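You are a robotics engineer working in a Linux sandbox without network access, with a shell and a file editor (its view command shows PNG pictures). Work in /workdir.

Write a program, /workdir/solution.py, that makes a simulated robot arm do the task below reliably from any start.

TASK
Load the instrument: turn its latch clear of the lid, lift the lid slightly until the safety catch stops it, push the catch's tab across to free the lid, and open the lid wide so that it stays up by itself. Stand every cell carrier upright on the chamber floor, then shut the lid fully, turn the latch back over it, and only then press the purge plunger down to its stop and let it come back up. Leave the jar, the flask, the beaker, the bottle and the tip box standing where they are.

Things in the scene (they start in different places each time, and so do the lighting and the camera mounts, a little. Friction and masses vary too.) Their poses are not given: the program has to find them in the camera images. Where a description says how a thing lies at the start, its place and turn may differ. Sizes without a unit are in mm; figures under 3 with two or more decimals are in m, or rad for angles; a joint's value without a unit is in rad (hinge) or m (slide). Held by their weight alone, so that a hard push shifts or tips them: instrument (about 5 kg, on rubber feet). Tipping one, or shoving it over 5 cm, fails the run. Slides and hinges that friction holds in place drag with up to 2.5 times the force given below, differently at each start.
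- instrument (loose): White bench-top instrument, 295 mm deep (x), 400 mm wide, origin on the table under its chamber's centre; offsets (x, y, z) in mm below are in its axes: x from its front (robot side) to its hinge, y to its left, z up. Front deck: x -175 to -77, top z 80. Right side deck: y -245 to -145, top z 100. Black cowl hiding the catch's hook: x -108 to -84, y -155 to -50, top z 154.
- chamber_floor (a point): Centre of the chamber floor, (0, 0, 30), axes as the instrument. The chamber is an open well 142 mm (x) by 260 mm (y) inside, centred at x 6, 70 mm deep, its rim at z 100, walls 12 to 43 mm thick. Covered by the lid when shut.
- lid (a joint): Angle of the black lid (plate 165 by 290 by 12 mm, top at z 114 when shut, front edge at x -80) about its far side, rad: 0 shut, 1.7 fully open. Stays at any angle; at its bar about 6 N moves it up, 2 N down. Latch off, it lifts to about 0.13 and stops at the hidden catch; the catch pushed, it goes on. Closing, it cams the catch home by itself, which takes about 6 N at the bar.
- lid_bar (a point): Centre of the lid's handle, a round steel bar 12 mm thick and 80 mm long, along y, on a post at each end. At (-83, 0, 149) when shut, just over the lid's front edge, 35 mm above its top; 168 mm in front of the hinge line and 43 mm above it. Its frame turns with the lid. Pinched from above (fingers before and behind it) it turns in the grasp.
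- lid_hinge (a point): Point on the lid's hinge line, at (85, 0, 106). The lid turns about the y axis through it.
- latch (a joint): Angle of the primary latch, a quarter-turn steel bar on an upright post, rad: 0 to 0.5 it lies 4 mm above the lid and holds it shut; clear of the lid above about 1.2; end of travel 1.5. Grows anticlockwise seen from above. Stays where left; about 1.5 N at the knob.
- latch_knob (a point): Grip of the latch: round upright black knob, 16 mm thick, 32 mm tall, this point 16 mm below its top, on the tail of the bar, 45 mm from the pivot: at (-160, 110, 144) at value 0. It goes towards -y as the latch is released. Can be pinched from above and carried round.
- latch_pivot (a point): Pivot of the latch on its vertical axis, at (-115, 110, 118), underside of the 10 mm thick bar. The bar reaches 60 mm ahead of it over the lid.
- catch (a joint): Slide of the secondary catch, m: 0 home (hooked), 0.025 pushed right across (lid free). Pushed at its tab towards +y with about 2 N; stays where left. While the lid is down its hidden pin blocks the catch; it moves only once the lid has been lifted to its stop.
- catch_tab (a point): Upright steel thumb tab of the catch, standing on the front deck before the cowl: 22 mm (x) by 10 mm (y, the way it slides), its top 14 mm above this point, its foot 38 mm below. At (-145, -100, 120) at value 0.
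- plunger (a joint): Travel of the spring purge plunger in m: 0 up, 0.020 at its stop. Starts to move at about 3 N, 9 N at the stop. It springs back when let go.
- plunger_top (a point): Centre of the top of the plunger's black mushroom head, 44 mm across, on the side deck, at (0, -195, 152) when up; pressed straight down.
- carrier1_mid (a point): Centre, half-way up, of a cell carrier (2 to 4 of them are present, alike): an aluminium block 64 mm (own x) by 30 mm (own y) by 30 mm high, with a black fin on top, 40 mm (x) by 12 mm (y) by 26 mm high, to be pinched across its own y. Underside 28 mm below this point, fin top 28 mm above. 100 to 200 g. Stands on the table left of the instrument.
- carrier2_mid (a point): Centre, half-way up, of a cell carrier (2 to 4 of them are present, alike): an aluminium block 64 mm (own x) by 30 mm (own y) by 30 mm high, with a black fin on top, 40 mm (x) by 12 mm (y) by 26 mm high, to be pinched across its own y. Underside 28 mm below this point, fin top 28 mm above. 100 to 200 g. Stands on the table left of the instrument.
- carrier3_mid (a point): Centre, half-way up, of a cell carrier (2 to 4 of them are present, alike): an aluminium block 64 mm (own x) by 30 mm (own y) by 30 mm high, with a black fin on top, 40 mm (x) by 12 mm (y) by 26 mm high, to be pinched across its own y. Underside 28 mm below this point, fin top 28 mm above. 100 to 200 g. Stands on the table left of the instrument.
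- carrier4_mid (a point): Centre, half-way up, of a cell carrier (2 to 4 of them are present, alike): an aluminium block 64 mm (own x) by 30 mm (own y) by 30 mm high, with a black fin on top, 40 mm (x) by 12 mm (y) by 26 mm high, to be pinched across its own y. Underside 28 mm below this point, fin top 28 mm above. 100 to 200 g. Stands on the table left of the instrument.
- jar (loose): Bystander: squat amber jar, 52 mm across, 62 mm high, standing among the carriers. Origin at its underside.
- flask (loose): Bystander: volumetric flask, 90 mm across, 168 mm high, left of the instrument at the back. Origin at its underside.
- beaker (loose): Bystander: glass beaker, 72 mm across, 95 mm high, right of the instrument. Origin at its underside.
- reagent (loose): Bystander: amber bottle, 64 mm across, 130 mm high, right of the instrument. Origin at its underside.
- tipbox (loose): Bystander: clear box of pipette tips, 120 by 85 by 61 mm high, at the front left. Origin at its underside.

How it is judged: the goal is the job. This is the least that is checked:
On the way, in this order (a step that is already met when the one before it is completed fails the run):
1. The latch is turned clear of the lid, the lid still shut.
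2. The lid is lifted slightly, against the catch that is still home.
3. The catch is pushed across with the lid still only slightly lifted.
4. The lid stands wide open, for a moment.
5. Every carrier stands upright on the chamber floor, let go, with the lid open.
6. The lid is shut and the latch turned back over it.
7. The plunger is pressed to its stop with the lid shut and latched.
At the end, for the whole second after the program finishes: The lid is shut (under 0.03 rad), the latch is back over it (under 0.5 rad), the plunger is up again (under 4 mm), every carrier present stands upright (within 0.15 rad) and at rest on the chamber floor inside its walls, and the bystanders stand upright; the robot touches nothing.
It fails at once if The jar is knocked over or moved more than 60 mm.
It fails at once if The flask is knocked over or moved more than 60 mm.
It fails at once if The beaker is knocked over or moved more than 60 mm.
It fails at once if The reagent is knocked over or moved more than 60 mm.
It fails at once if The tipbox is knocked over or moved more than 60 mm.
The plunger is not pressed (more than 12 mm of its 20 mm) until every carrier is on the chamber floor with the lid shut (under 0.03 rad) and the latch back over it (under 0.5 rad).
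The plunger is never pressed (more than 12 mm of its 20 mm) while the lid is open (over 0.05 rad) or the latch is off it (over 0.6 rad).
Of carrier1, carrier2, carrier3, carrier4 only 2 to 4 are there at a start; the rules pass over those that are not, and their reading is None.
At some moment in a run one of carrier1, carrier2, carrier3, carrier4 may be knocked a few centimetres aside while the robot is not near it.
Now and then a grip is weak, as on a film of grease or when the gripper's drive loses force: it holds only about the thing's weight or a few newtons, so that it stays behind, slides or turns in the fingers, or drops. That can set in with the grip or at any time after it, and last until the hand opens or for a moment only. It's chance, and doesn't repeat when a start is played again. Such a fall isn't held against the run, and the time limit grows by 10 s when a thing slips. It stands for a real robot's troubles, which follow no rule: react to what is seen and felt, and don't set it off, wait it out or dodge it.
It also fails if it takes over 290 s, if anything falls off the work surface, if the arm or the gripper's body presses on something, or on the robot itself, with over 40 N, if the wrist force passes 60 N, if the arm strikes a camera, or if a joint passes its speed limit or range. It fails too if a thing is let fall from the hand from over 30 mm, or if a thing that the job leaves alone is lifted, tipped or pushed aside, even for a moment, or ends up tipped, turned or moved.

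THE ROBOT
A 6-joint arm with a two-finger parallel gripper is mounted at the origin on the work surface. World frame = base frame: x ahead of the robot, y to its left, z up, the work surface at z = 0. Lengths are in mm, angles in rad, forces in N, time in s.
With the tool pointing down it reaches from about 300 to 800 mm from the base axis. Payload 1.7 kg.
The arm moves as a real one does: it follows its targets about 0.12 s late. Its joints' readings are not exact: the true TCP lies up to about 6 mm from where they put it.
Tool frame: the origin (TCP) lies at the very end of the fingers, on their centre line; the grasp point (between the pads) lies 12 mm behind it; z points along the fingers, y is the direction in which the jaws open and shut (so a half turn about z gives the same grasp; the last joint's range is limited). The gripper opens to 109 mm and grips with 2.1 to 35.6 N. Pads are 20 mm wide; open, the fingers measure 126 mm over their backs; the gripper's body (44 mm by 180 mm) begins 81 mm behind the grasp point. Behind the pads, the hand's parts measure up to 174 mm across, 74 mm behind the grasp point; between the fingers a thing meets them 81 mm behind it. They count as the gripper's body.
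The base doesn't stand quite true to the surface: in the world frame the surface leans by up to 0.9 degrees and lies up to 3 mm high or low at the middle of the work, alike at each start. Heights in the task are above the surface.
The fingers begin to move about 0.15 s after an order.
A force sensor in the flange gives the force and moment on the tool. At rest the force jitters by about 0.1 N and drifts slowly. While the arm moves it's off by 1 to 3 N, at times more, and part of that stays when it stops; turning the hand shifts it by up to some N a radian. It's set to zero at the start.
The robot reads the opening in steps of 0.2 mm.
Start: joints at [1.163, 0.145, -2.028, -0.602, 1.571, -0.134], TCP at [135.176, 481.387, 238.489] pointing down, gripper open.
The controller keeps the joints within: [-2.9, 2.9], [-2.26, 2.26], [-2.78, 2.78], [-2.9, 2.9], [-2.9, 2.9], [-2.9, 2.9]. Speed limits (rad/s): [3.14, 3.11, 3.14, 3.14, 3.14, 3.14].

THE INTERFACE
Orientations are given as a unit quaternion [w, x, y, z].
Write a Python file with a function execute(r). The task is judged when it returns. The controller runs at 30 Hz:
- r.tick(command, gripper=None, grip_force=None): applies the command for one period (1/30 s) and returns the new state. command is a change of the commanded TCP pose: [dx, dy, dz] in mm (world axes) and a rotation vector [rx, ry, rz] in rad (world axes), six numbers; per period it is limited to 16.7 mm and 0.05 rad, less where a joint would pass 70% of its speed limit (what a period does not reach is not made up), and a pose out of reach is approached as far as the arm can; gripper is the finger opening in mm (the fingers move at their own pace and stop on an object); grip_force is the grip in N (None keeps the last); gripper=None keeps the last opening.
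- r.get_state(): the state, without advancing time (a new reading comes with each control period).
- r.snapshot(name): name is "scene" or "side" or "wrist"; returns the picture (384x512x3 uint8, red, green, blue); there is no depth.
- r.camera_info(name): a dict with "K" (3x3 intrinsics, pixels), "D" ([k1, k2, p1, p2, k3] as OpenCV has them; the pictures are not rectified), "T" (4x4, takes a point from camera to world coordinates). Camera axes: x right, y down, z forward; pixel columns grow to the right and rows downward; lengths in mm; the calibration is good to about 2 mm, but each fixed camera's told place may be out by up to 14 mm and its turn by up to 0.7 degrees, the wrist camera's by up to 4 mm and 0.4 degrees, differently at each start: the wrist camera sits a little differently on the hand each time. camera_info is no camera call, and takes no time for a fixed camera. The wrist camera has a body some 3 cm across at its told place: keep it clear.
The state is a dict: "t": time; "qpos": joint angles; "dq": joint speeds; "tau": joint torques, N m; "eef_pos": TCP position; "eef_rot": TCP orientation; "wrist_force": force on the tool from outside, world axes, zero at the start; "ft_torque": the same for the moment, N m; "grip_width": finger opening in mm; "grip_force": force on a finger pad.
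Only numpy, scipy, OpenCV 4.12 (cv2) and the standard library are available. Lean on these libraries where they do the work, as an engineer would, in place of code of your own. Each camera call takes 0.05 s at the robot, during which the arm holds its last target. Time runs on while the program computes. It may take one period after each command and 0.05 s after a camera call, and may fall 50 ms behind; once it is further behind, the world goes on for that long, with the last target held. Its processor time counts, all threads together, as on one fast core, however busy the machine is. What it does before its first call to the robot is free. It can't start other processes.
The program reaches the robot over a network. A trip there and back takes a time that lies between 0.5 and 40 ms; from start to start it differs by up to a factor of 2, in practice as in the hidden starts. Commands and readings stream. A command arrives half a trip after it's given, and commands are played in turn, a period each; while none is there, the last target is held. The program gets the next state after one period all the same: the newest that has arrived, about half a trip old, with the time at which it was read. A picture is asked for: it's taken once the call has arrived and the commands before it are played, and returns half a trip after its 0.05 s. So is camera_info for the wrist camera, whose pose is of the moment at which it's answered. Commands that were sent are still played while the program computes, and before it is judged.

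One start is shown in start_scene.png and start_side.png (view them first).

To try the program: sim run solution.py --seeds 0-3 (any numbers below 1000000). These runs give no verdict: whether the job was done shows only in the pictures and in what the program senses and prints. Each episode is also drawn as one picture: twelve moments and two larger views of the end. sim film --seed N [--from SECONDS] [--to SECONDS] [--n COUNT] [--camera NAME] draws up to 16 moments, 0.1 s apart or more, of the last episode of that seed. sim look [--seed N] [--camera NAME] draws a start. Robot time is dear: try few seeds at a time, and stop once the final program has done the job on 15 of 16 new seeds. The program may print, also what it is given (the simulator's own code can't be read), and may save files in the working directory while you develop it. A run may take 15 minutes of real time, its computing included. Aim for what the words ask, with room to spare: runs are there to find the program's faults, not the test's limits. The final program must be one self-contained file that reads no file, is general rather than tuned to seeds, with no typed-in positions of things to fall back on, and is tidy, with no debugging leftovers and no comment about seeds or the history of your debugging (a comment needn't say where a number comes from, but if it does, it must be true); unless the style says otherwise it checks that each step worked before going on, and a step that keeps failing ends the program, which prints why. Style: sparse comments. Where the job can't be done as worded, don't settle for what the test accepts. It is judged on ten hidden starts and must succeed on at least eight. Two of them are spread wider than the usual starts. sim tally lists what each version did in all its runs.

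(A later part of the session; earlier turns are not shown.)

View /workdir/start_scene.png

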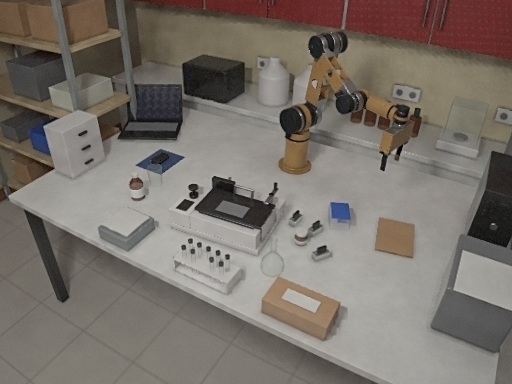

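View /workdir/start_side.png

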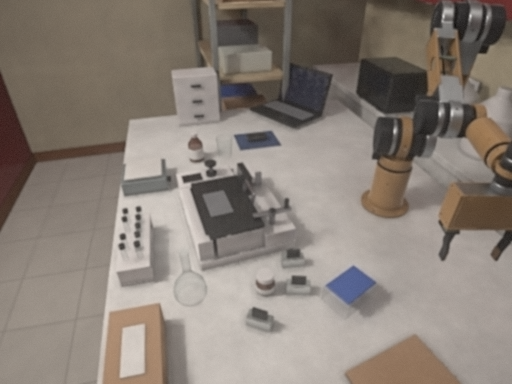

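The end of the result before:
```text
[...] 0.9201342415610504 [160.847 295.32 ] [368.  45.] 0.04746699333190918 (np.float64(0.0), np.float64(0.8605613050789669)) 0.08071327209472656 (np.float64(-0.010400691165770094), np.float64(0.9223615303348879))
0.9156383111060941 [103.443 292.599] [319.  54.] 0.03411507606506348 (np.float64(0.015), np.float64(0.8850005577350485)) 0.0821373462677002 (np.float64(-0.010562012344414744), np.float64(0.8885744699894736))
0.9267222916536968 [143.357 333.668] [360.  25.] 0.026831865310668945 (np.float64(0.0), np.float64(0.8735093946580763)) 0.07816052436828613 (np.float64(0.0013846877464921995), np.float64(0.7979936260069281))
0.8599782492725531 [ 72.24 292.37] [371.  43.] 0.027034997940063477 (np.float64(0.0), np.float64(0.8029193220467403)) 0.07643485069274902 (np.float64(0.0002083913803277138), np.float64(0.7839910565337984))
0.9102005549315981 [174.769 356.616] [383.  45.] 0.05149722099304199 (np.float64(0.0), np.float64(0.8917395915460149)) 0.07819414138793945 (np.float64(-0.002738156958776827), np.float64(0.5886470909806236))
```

```bash
cd /workdir; time sim run dev.py --seeds 4; cat $(ls -t d/runs/*.txt | head -1)
```

```text
seed 4: ran (117.13 s, 3.17 s of it while the program computed)
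  peaks (forces smoothed over 0.04 s; joint_speed as a share of its limit): {'wrist_N': 31.88, 'joint_speed': 0.44}
  printed:
    Stopped: the hand ran into something
    d/runs/229691_86877 t 115.8
seed 4 drawn, picture: /workdir/pics/film_10_4.png
1 run
   3.5-   3.5 camera_shift -> [ 0.91  0.58 -4.21] v1
   5.8-   5.8 fit_instrument -> [T[ 604.2 -109.5    0.4]y-0.13,-0.000,0.911] v2
   7.4-   7.4 fit_instrument -> [T[ 604.9 -110.    -0.1]y-0.13,-0.000,0.933] v3
   8.9-   8.9 latch_angle -> [0.100,0.805] v4
  10.0-  11.1 feel -> done drag med -0.2 max 0.7 F[-0.66  0.9  -0.15] w38.0 at [-160.   106.1  139.4]
  11.1-  11.6 pinch -> 15.456 F[-0.92  0.19  0.19]
  11.6-  13.5 feel -> done drag med 3.3 max 7.3 F[-6.66 -1.56  4.38] w15.5 at [-121.8   66.1  140.1]
  16.6-  16.6 latch_angle -> [1.440,0.703] v5
   7.4-  16.6 turn_latch -> None 
  18.9-  20.1 feel -> done drag med -0.1 max 0.5 F[ 0.61 -0.15 -0.66] w36.0 at [-76.6   0.5 135.9]
  20.1-  20.6 pinch -> 11.088 F[ 2.83  1.23 -3.7 ]
  20.6-  21.5 feel -> done drag med 7.4 max 8.9 F[-2.84  1.01 -7.67] w11.1 at [-72.5   0.6 149.3]
  20.6-  21.5 swing_lid -> done lid 0.080
  21.5-  23.1 feel -> stopped drag med 8.3 max 14.2 F[ -1.57  -0.62 -17.81] w11.1 at [-69.7   0.7 158.3]
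  21.5-  23.1 swing_lid -> stopped lid 0.139
  26.3-  26.3 lid_angle -> [0.120,0.880] v6
  26.3-  26.3 fit_instrument -> [T[ 605.3 -110.2    0.7]y-0.13,0.119,0.927] v6
  27.7-  28.9 feel -> done drag med 0.2 max 1.4 F[-0.1   0.23  0.13] w46.0 at [-145.1  -99.3  117.4]
  28.9-  29.5 pinch -> 9.912 F[ 1.56  0.02 -0.79]
  29.5-  31.3 feel -> stopped drag med 1.0 max 12.8 F[  1.33 -13.15  -6.29] w9.9 at [-145.1  -75.3  117.6]
  26.3-  32.4 push_catch -> 24.758 
  34.7-  35.9 feel -> done drag med 0.1 max 0.8 F[-0.08  0.18  0.43] w36.0 at [-70.5   0.5 155.4]
  35.9-  36.4 pinch -> 11.088 F[ 3.87  0.55 -4.55]
  36.4-  37.9 feel -> done drag med 8.2 max 9.3 F[-5.22  0.78 -6.56] w11.1 at [-56.8   0.7 184.1]
  36.4-  37.9 swing_lid -> done lid 0.300
  37.9-  41.6 feel -> done drag med 7.5 max 10.5 F[-5.15  3.26  0.7 ] w11.1 at [144.    2.2 263.6]
  37.9-  41.6 swing_lid -> done lid 1.640
  44.9-  44.9 lid_angle -> [1.680,0.264] v7
  32.4-  44.9 open_lid -> None 
  47.5-  47.5 find_carriers -> [[T[-240.6  312.5   -0.2]y0.40,0.767],[T[-108.6  435.8   -0.3]y0.53,0.551]] v8
  47.5-  47.5 find_flask -> [ 65.75 324.61] v8
  49.3-  49.3 find_carriers -> [[T[-242.4  312.5   -0.5]y0.37,0.675],[T[-111.   438.4   -0.1]y0.59,0.562]] v9
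  51.7-  51.7 find_carriers -> [[T[-107.3  435.9   -1.4]y0.55,0.797]] v10
  52.8-  53.9 feel -> done drag med 0.1 max 0.9 F[-0.46  1.25 -0.24] w25.0 at [-107.5  436.3   39.9]
  53.9-  54.8 feel -> stopped drag med -0.4 max 6.0 F[-2.21  0.92  8.15] w25.0 at [-105.7  437.5   30.4]
  54.9-  55.4 pinch -> 11.760 F[ 0.33  1.72 -1.18]
  55.4-  56.3 feel -> done drag med 2.5 max 3.5 F[ 0.02  0.29 -2.49] w11.8 at [-106.1  437.5   60.5]
  51.7-  56.3 pick -> T[-7.  -0.  34.3]y-0.00 
  56.3-  56.3 free_place -> T[-12. -68.  65.]y-0.00 
  60.5-  62.1 feel -> done drag med -0.5 max 0.8 F[ 0.22  0.87 -0.31] w11.8 at [-12.3 -67.4  77.3]
  62.1-  62.9 feel -> stopped drag med -0.0 max 7.6 F[-2.1   0.25  9.23] w11.8 at [-11.1 -67.7  68.3]
  56.3-  63.9 stow -> None 
  65.1-  65.1 find_carriers -> [[T[-13.1 -67.4  28.8]y0.01,0.814]] v11
  67.8-  67.8 find_carriers -> [[T[-240.1  312.1   -1.6]y0.40,0.763]] v12
  68.9-  70.0 feel -> done drag med 0.4 max 1.0 F[ 0.61 -0.45  0.34] w25.0 at [-240.5  312.6   39.6]
  70.0-  70.9 feel -> stopped drag med 0.4 max 7.8 F[-1.17 -0.8  11.55] w25.0 at [-238.9  313.5   29.6]
  71.1-  71.6 pinch -> 11.760 F[ 0.76 -0.55  1.49]
  71.6-  72.4 feel -> done drag med 0.9 max 1.9 F[ 0.6  -0.64 -0.96] w11.8 at [-239.2  313.6   59.8]
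  67.8-  72.4 pick -> T[-7.  -0.  34.3]y-0.00 
  72.4-  72.4 free_place -> T[-12.  -8.  65.]y-0.00 
  76.2-  77.8 feel -> done drag med 0.3 max 1.6 F[-0.6  -0.22  0.01] w11.8 at [-12.4  -7.5  77.3]
  77.8-  78.7 feel -> stopped drag med 0.4 max 7.5 F[-2.57  0.17  9.86] w11.8 at [-10.5  -7.8  67.7]
  72.4-  79.8 stow -> None 
  81.0-  81.0 find_carriers -> [[T[-11.3  -7.4  28.9]y0.00,0.958],[T[-13.2 -67.9  28.9]y-0.00,0.805]] v13
  83.9-  83.9 find_carriers -> [] v14
  85.7-  85.7 find_carriers -> [] v15
  89.2-  90.4 feel -> done drag med 0.1 max 1.1 F[ 0.67  0.81 -0.71] w36.0 at [150.2  -0.6 254.3]
  90.4-  91.0 pinch -> 11.088 F[-1.04 -1.08 -1.54]
  91.0-  95.0 feel -> done drag med 5.9 max 8.4 F[-2.26 -3.15  6.38] w11.1 at [-61.3  -1.8 176.4]
  91.0-  95.0 swing_lid -> done lid 0.220
  95.0-  98.0 feel -> stopped drag med 5.6 max 26.9 F[-5.96  3.85 24.57] w11.1 at [-76.5  -2.5 135.3]
  95.0-  98.0 swing_lid -> stopped lid -0.002
 101.3- 101.3 lid_angle -> [0.000,0.886] v16
 101.3- 101.3 fit_instrument -> [T[ 605.  -109.7    0.9]y-0.13,-0.013,0.933] v16
  85.7- 101.3 shut_lid -> None 
 103.0- 103.0 latch_angle -> [1.440,0.761] v17
 105.2- 106.3 feel -> done drag med 0.4 max 1.8 F[ 0.39 -0.13  0.3 ] w38.0 at [-121.    66.1  139.4]
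 106.3- 106.8 pinch -> 15.456 F[-0.95  0.01  2.84]
 106.8- 108.6 feel -> done drag med 1.1 max 4.0 F[ 1.78 -4.16 -0.45] w15.5 at [-160.   105.5  139.3]
 110.6- 110.6 latch_angle -> [0.100,0.791] v18
 101.3- 110.6 turn_latch -> None 
 112.6- 115.4 feel -> stopped drag med 3.9 max 21.9 F[-17.57  10.49  25.31] w0.5 at [   0.9 -195.   135.3]

real	1m14.397s
user	0m0.025s
sys	0m0.004s
```

View /workdir/pics/film_10_4.png

```bash
cd /workdir; cat > vw.py <<'E'
import sys
exec(open('off.py').read())
def load(k=0):
    f=sorted(glob.glob('d/runs/*.pk'))[-1-k] if isinstance(k,int) else glob.glob(f'd/runs/*{k}*.pk')[0]
    return pickle.load(open(f,'rb'))
def show(V,idx,cols=3,z=1):
    I=[cv2.putText(cv2.resize(V[i]['args'][0][:,:,::-1],None,fx=z,fy=z,interpolation=cv2.INTER_CUBIC),f"v{i} t{V[i]['t']:.0f}",(5,20),0,.7,(0,255,0),2) for i in idx]
    while len(I)%cols:I.append(I[0]*0)
    cv2.imwrite('d/m.png',np.vstack([np.hstack(I[i:i+cols]) for i in range(0,len(I),cols)]))
def trace(L,a,b,k=1):
    for x in [x for x in L if a<=x[0]<=b][::k]:print(f'{x[0]:.2f}',x[1].round(1),(x[2]-x[1]).round(1),x[3].round(1),round(x[4],1),round(x[5],1))
E
python3 -c "
exec(open('vw.py').read())
L,V=load();show(V,[3,4,5,6,7,8,9,10,11,13,16,17]);trace(L,113,116,2);print();trace(L,54.2,56,2);print();trace(L,22,23.6,2)"
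```

View /workdir/d/m.png

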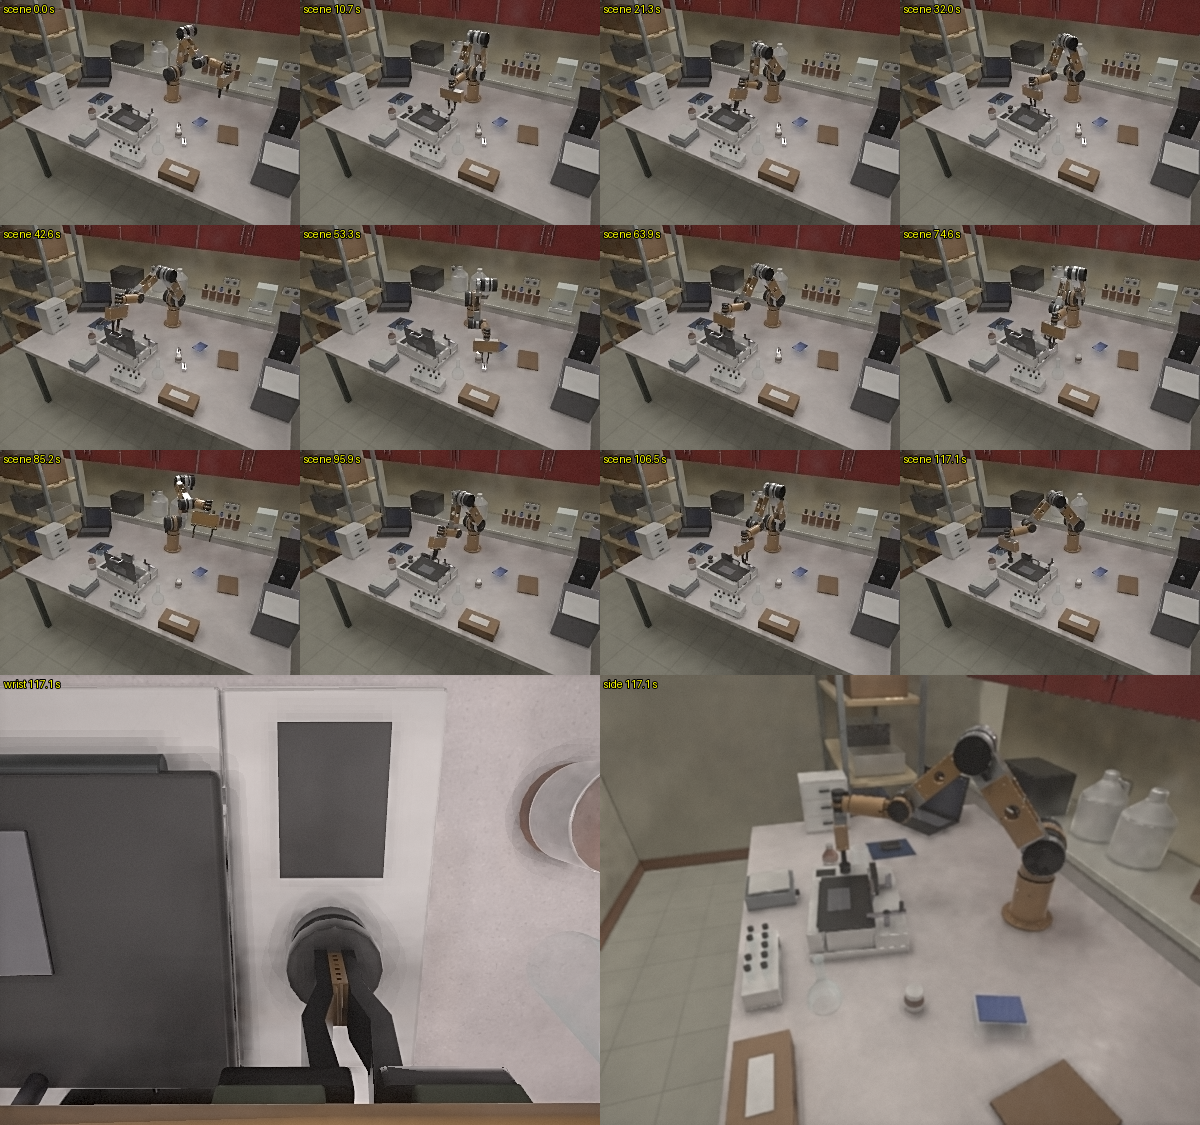

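```text
113.03 [ 578.6 -301.6  164.2] [-0.1 -0.6  3.9] [ 0.1 -0.8 -0.1] 0.5 0.0
113.09 [ 578.6 -301.7  163.2] [ 0.6 -0.7  4.2] [-0.4 -0.5 -0.3] 0.5 0.0
113.16 [ 578.6 -301.7  162.3] [ 0.9 -0.6  4.1] [-0.1  0.   0.6] 0.5 0.0
113.22 [ 578.6 -301.7  161.4] [ 0.7 -0.2  3.5] [-0.7  0.6  0.3] 0.5 0.0
113.29 [ 578.6 -301.7  160.4] [0.5 0.1 3.1] [-0.7  0.6  0.5] 0.5 0.0
113.36 [ 578.6 -301.7  159.5] [0.4 0.2 2.8] [ 0.4 -0.5  0.6] 0.5 0.0
113.42 [ 578.6 -301.7  158.6] [0.3 0.3 2.7] [-0.1 -0.8  0.3] 0.5 0.0
113.49 [ 578.6 -301.7  157.6] [0.3 0.4 2.6] [ 0.3 -1.   0.6] 0.5 0.0
113.56 [ 578.6 -301.7  156.7] [0.3 0.4 2.6] [-0.8 -0.5  1. ] 0.5 0.0
113.62 [ 578.6 -301.7  155.8] [0.2 0.4 2.5] [ 0.2 -0.6  0.9] 0.5 0.0
113.69 [ 578.6 -301.7  154.8] [0.3 0.3 2.7] [-2.6  1.2  3.2] 0.5 1.3
113.76 [ 578.6 -301.7  153.9] [0.3 0.3 2.9] [-2.6  1.6  3.7] 0.5 1.4
113.83 [ 578.6 -301.7  153. ] [0.3 0.3 2.9] [-3.   1.3  4.3] 0.5 1.6
113.89 [ 578.6 -301.7  152. ] [0.3 0.3 2.9] [-3.1  1.7  3.6] 0.5 1.7
113.96 [ 578.6 -301.7  151.1] [0.4 0.3 2.9] [-3.2  1.1  3.9] 0.5 1.8
114.03 [ 578.6 -301.7  150.2] [0.4 0.3 2.9] [-3.   1.4  3.8] 0.5 2.0
114.09 [ 578.6 -301.8  149.2] [0.4 0.3 2.9] [-3.4  0.7  4.4] 0.5 2.1
114.16 [ 578.6 -301.8  148.3] [0.4 0.3 2.9] [-2.7  0.5  4.5] 0.5 2.3
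114.22 [ 578.6 -301.8  147.4] [0.4 0.3 2.9] [-2.8  0.4  5.3] 0.5 2.4
114.29 [ 578.6 -301.8  146.4] [0.4 0.3 2.9] [-3.8  0.7  4.9] 0.5 2.5
114.36 [ 578.6 -301.8  145.5] [0.4 0.3 2.9] [-3.6  0.8  5.5] 0.5 2.7
114.42 [ 578.6 -301.8  144.6] [0.5 0.2 2.9] [-2.9  1.6  6.2] 0.5 2.8
114.49 [ 578.6 -301.8  143.6] [0.5 0.2 3. ] [-2.9  1.1  6.6] 0.5 2.9
114.56 [ 578.6 -301.8  142.7] [0.5 0.2 3. ] [-3.   0.9  6.7] 0.5 3.1
114.62 [ 578.6 -301.8  141.8] [0.5 0.2 3.1] [-3.7  0.9  6.9] 0.5 3.2
114.69 [ 578.5 -301.8  140.8] [0.5 0.2 3.2] [-3.9  0.5  7.3] 0.5 3.3
114.76 [ 578.5 -301.8  139.9] [0.5 0.2 3.2] [-3.6  1.5  7.3] 0.5 3.5
114.83 [ 578.5 -301.8  139. ] [0.6 0.2 3.3] [-3.4  1.1  7.3] 0.5 3.6
114.89 [ 578.5 -301.8  138. ] [0.6 0.2 3.3] [-3.4  1.3  7.7] 0.5 3.7
114.96 [ 578.5 -301.8  137.1] [0.6 0.2 3.4] [-4.2  1.8  7.4] 0.5 3.9
115.03 [ 578.4 -301.8  136.2] [0.7 0.1 3.4] [-5.   1.4  8.3] 0.5 4.0
115.09 [ 578.4 -301.8  135.2] [0.7 0.1 3.5] [-4.6  1.4  8.2] 0.5 4.1
115.16 [ 578.4 -301.8  134.3] [0.8 0.  3.6] [-6.1  2.8 13.2] 0.5 6.9
115.22 [ 578.2 -301.7  133.4] [ 1.2 -0.2  4.5] [-13.6   7.2  20.1] 0.5 10.2
115.29 [ 578.5 -301.8  134.5] [ 0.9 -0.2  3.2] [-16.2   9.3  23.8] 0.5 12.0
115.36 [ 579.4 -301.9  137.8] [ 0.1 -0.  -0.1] [-17.6  10.5  25.3] 0.5 12.6
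115.42 [ 579.4 -301.9  137.8] [ 0.1 -0.  -0.1] [-17.5  10.2  24.7] 0.5 12.5
115.49 [ 579.4 -301.9  137.8] [ 0.1 -0.  -0.1] [-17.9   9.1  24.7] 0.5 12.4
115.56 [ 579.4 -301.9  137.8] [ 0.1 -0.  -0.1] [-17.6   9.2  24.6] 0.5 12.4
115.62 [ 579.4 -301.9  137.8] [ 0.1 -0.  -0.1] [-17.8   9.2  24.7] 0.5 12.4
115.69 [ 579.4 -301.9  137.8] [ 0.1 -0.  -0. ] [-17.5   9.3  24.5] 0.5 12.4
115.76 [ 579.5 -301.9  137.8] [ 0.  -0.  -0.1] [-17.6   9.2  24.7] 0.5 12.4
115.83 [ 579.5 -301.9  137.7] [-0. -0.  0.] [-17.6   8.9  24.7] 0.5 12.4

54.20 [557.6 336.4  32.5] [0.4 0.7 3.6] [-0.5  1.3 -1.1] 25.0 0.0
54.27 [557.6 336.4  31.3] [0.2 0.7 3.2] [-0.2  0.9 -0.3] 25.0 0.0
54.33 [557.6 336.4  30.1] [0.  0.6 2.9] [-0.2  0.7 -0.6] 25.0 0.0
54.40 [557.6 336.4  28.9] [0.  0.6 2.8] [-0.1  0.3 -0.6] 25.0 0.0
54.47 [557.6 336.4  27.7] [0.  0.6 2.8] [-0.   0.8 -0.3] 25.0 0.0
54.53 [557.6 336.3  26.5] [0.  0.7 2.9] [-0.2  0.8 -0.6] 25.0 0.0
54.60 [557.6 336.3  25.3] [0.3 0.7 3.2] [-1.   0.7  3. ] 25.0 1.9
54.67 [557.6 336.3  24.1] [0.9 1.  4.2] [-1.9  0.9  6. ] 25.0 3.3
54.73 [558.2 337.   26.9] [0.9 0.6 1.2] [-2.2  0.9  9. ] 25.0 4.6
54.80 [558.5 337.4  28.6] [ 0.9  0.4 -0.4] [-1.9  1.   7.8] 25.0 3.8
54.87 [558.5 337.4  30.5] [ 0.9  0.4 -2.4] [-2.2  1.   7.6] 25.0 3.8
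54.93 [558.5 337.4  31.8] [ 1.   0.4 -3.2] [-1.4  1.2  2.4] 25.0 1.3
55.00 [558.5 337.4  31.8] [ 1.4  0.6 -1.7] [-0.3  1.5  0. ] 25.0 0.0
55.07 [558.5 337.4  31.8] [ 1.6  0.7 -0.5] [-0.4  1.2 -0.6] 25.0 0.0
55.13 [558.5 337.4  31.8] [1.8 0.8 0.5] [ 0.4  1.5 -1.1] 22.5 0.0
55.20 [558.5 337.4  31.8] [1.8 0.8 1.1] [ 0.2  1.2 -0.7] 14.1 0.0
55.27 [558.5 337.4  31.8] [1.5 0.6 1.1] [ 0.1  1.8 -0.4] 11.8 34.9
55.33 [558.5 337.4  31.8] [1.2 0.4 1.1] [ 0.3  1.2 -0.9] 11.8 34.9
55.40 [558.5 337.4  31.8] [1.1 0.3 1.1] [ 0.1  1.3 -1. ] 11.8 34.9
55.47 [558.5 337.4  32. ] [0.9 0.3 0.9] [-0.1  1.3 -0.9] 11.8 34.9
55.53 [558.5 337.4  33. ] [ 0.8  0.2 -0.1] [ 0.2  1.4 -1.2] 11.8 34.9
55.60 [558.5 337.4  34.8] [ 0.5  0.1 -1.8] [ 0.2  1.1 -1.6] 11.8 34.9
55.67 [558.5 337.4  37.4] [-0.2 -0.1 -4.1] [-0.4  0.7 -3.5] 11.8 34.9
55.73 [558.5 337.4  40.6] [-0.5 -0.  -5.7] [ 0.1  0.8 -3.1] 11.8 34.9
55.80 [558.5 337.4  44. ] [-0.4  0.1 -6. ] [-0.7  1.  -2.8] 11.8 34.9
55.87 [558.5 337.4  47.3] [-0.1  0.3 -5.5] [-0.3  0.8 -2. ] 11.8 34.9
55.93 [558.5 337.4  50.6] [ 0.2  0.4 -4.9] [ 0.2  0.8 -1.8] 11.8 34.9
56.00 [558.5 337.4  53.5] [ 0.3  0.5 -4.2] [-0.6  0.8 -2.8] 11.8 34.9

22.00 [534.5 -99.6 152.5] [-0.7  0.7 -0.9] [-5.6  1.7 -6.1] 11.1 35.0
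22.07 [534.7 -99.6 153.1] [-0.7  0.7 -0.9] [-5.   1.6 -6.4] 11.1 35.0
22.13 [534.9 -99.6 153.6] [-0.8  0.7 -0.9] [-5.6  1.4 -6.7] 11.1 35.0
22.20 [535.1 -99.6 154.2] [-0.8  0.7 -1. ] [-5.2  1.4 -6.9] 11.1 35.0
22.27 [535.3 -99.7 154.7] [-0.9  0.7 -1. ] [-4.7  1.7 -7.2] 11.1 35.0
22.33 [535.5 -99.7 155.3] [-0.8  0.7 -0.9] [-6.4  1.9 -6.2] 11.1 35.0
22.40 [535.7 -99.7 155.9] [-0.8  0.7 -0.9] [-6.3  2.2 -5.7] 11.1 35.0
22.47 [535.9 -99.7 156.4] [-0.8  0.7 -0.9] [-6.4  1.9 -6.4] 11.1 35.0
22.53 [536.1 -99.7 157. ] [-0.8  0.7 -0.9] [-5.7  2.  -6.8] 11.1 35.0
22.60 [536.3 -99.7 157.6] [-0.9  0.7 -1. ] [-5.8  1.5 -6.8] 11.1 35.0
22.67 [536.5 -99.8 158.1] [-0.9  0.7 -1. ] [-5.8  1.6 -7.2] 11.1 35.0
22.73 [536.7 -99.8 158.7] [-1.   0.7 -1.1] [-5.8  1.1 -7.9] 11.1 35.0
22.80 [536.9 -99.8 159.2] [-1.2  0.7 -1.6] [-5.7  1.1 -9.7] 11.1 35.0
22.87 [537.2 -99.8 159.8] [-1.4  0.8 -2. ] [ -4.7   0.9 -11.3] 11.1 35.0
22.93 [537.4 -99.9 160.4] [-1.7  0.8 -2.5] [ -4.1   0.4 -13.4] 11.1 35.0
23.00 [536.9 -99.6 159.7] [-1.2  0.5 -1.8] [ -4.    0.5 -15.3] 11.1 35.0
23.07 [535.7 -99.1 157.9] [0.  0.  0.2] [ -1.6  -0.6 -17.8] 11.1 35.0
23.13 [535.7 -99.1 157.9] [ 0.  -0.   0.3] [ -6.9   0.5 -13.3] 11.3 25.0
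23.20 [535.7 -99.1 157.9] [ 0.  -0.   0.3] [ -6.7   0.2 -13.6] 11.3 25.0
23.27 [535.7 -99.1 157.9] [ 0.4 -0.   1. ] [ 0.  -0.  -0.7] 13.8 0.3
23.33 [535.7 -99.1 157.9] [ 1.5 -0.2  2.4] [ 0.5 -0.4 -0.5] 22.2 0.0
23.40 [535.7 -99.1 157.9] [ 1.8 -0.3  3. ] [ 0.1 -0.6 -0.8] 30.6 0.0
23.47 [535.7 -99.1 157.9] [ 1.8 -0.2  3. ] [ 0.  -0.6 -0.5] 33.1 0.0
23.53 [534.8 -98.9 159.9] [ 2.7 -0.3  1. ] [-0.3 -0.3 -0.5] 33.8 0.0
23.60 [532.5 -98.6 165.1] [ 5.2 -0.7 -3.4] [ 0.6 -0.5 -1.7] 33.9 0.0
```

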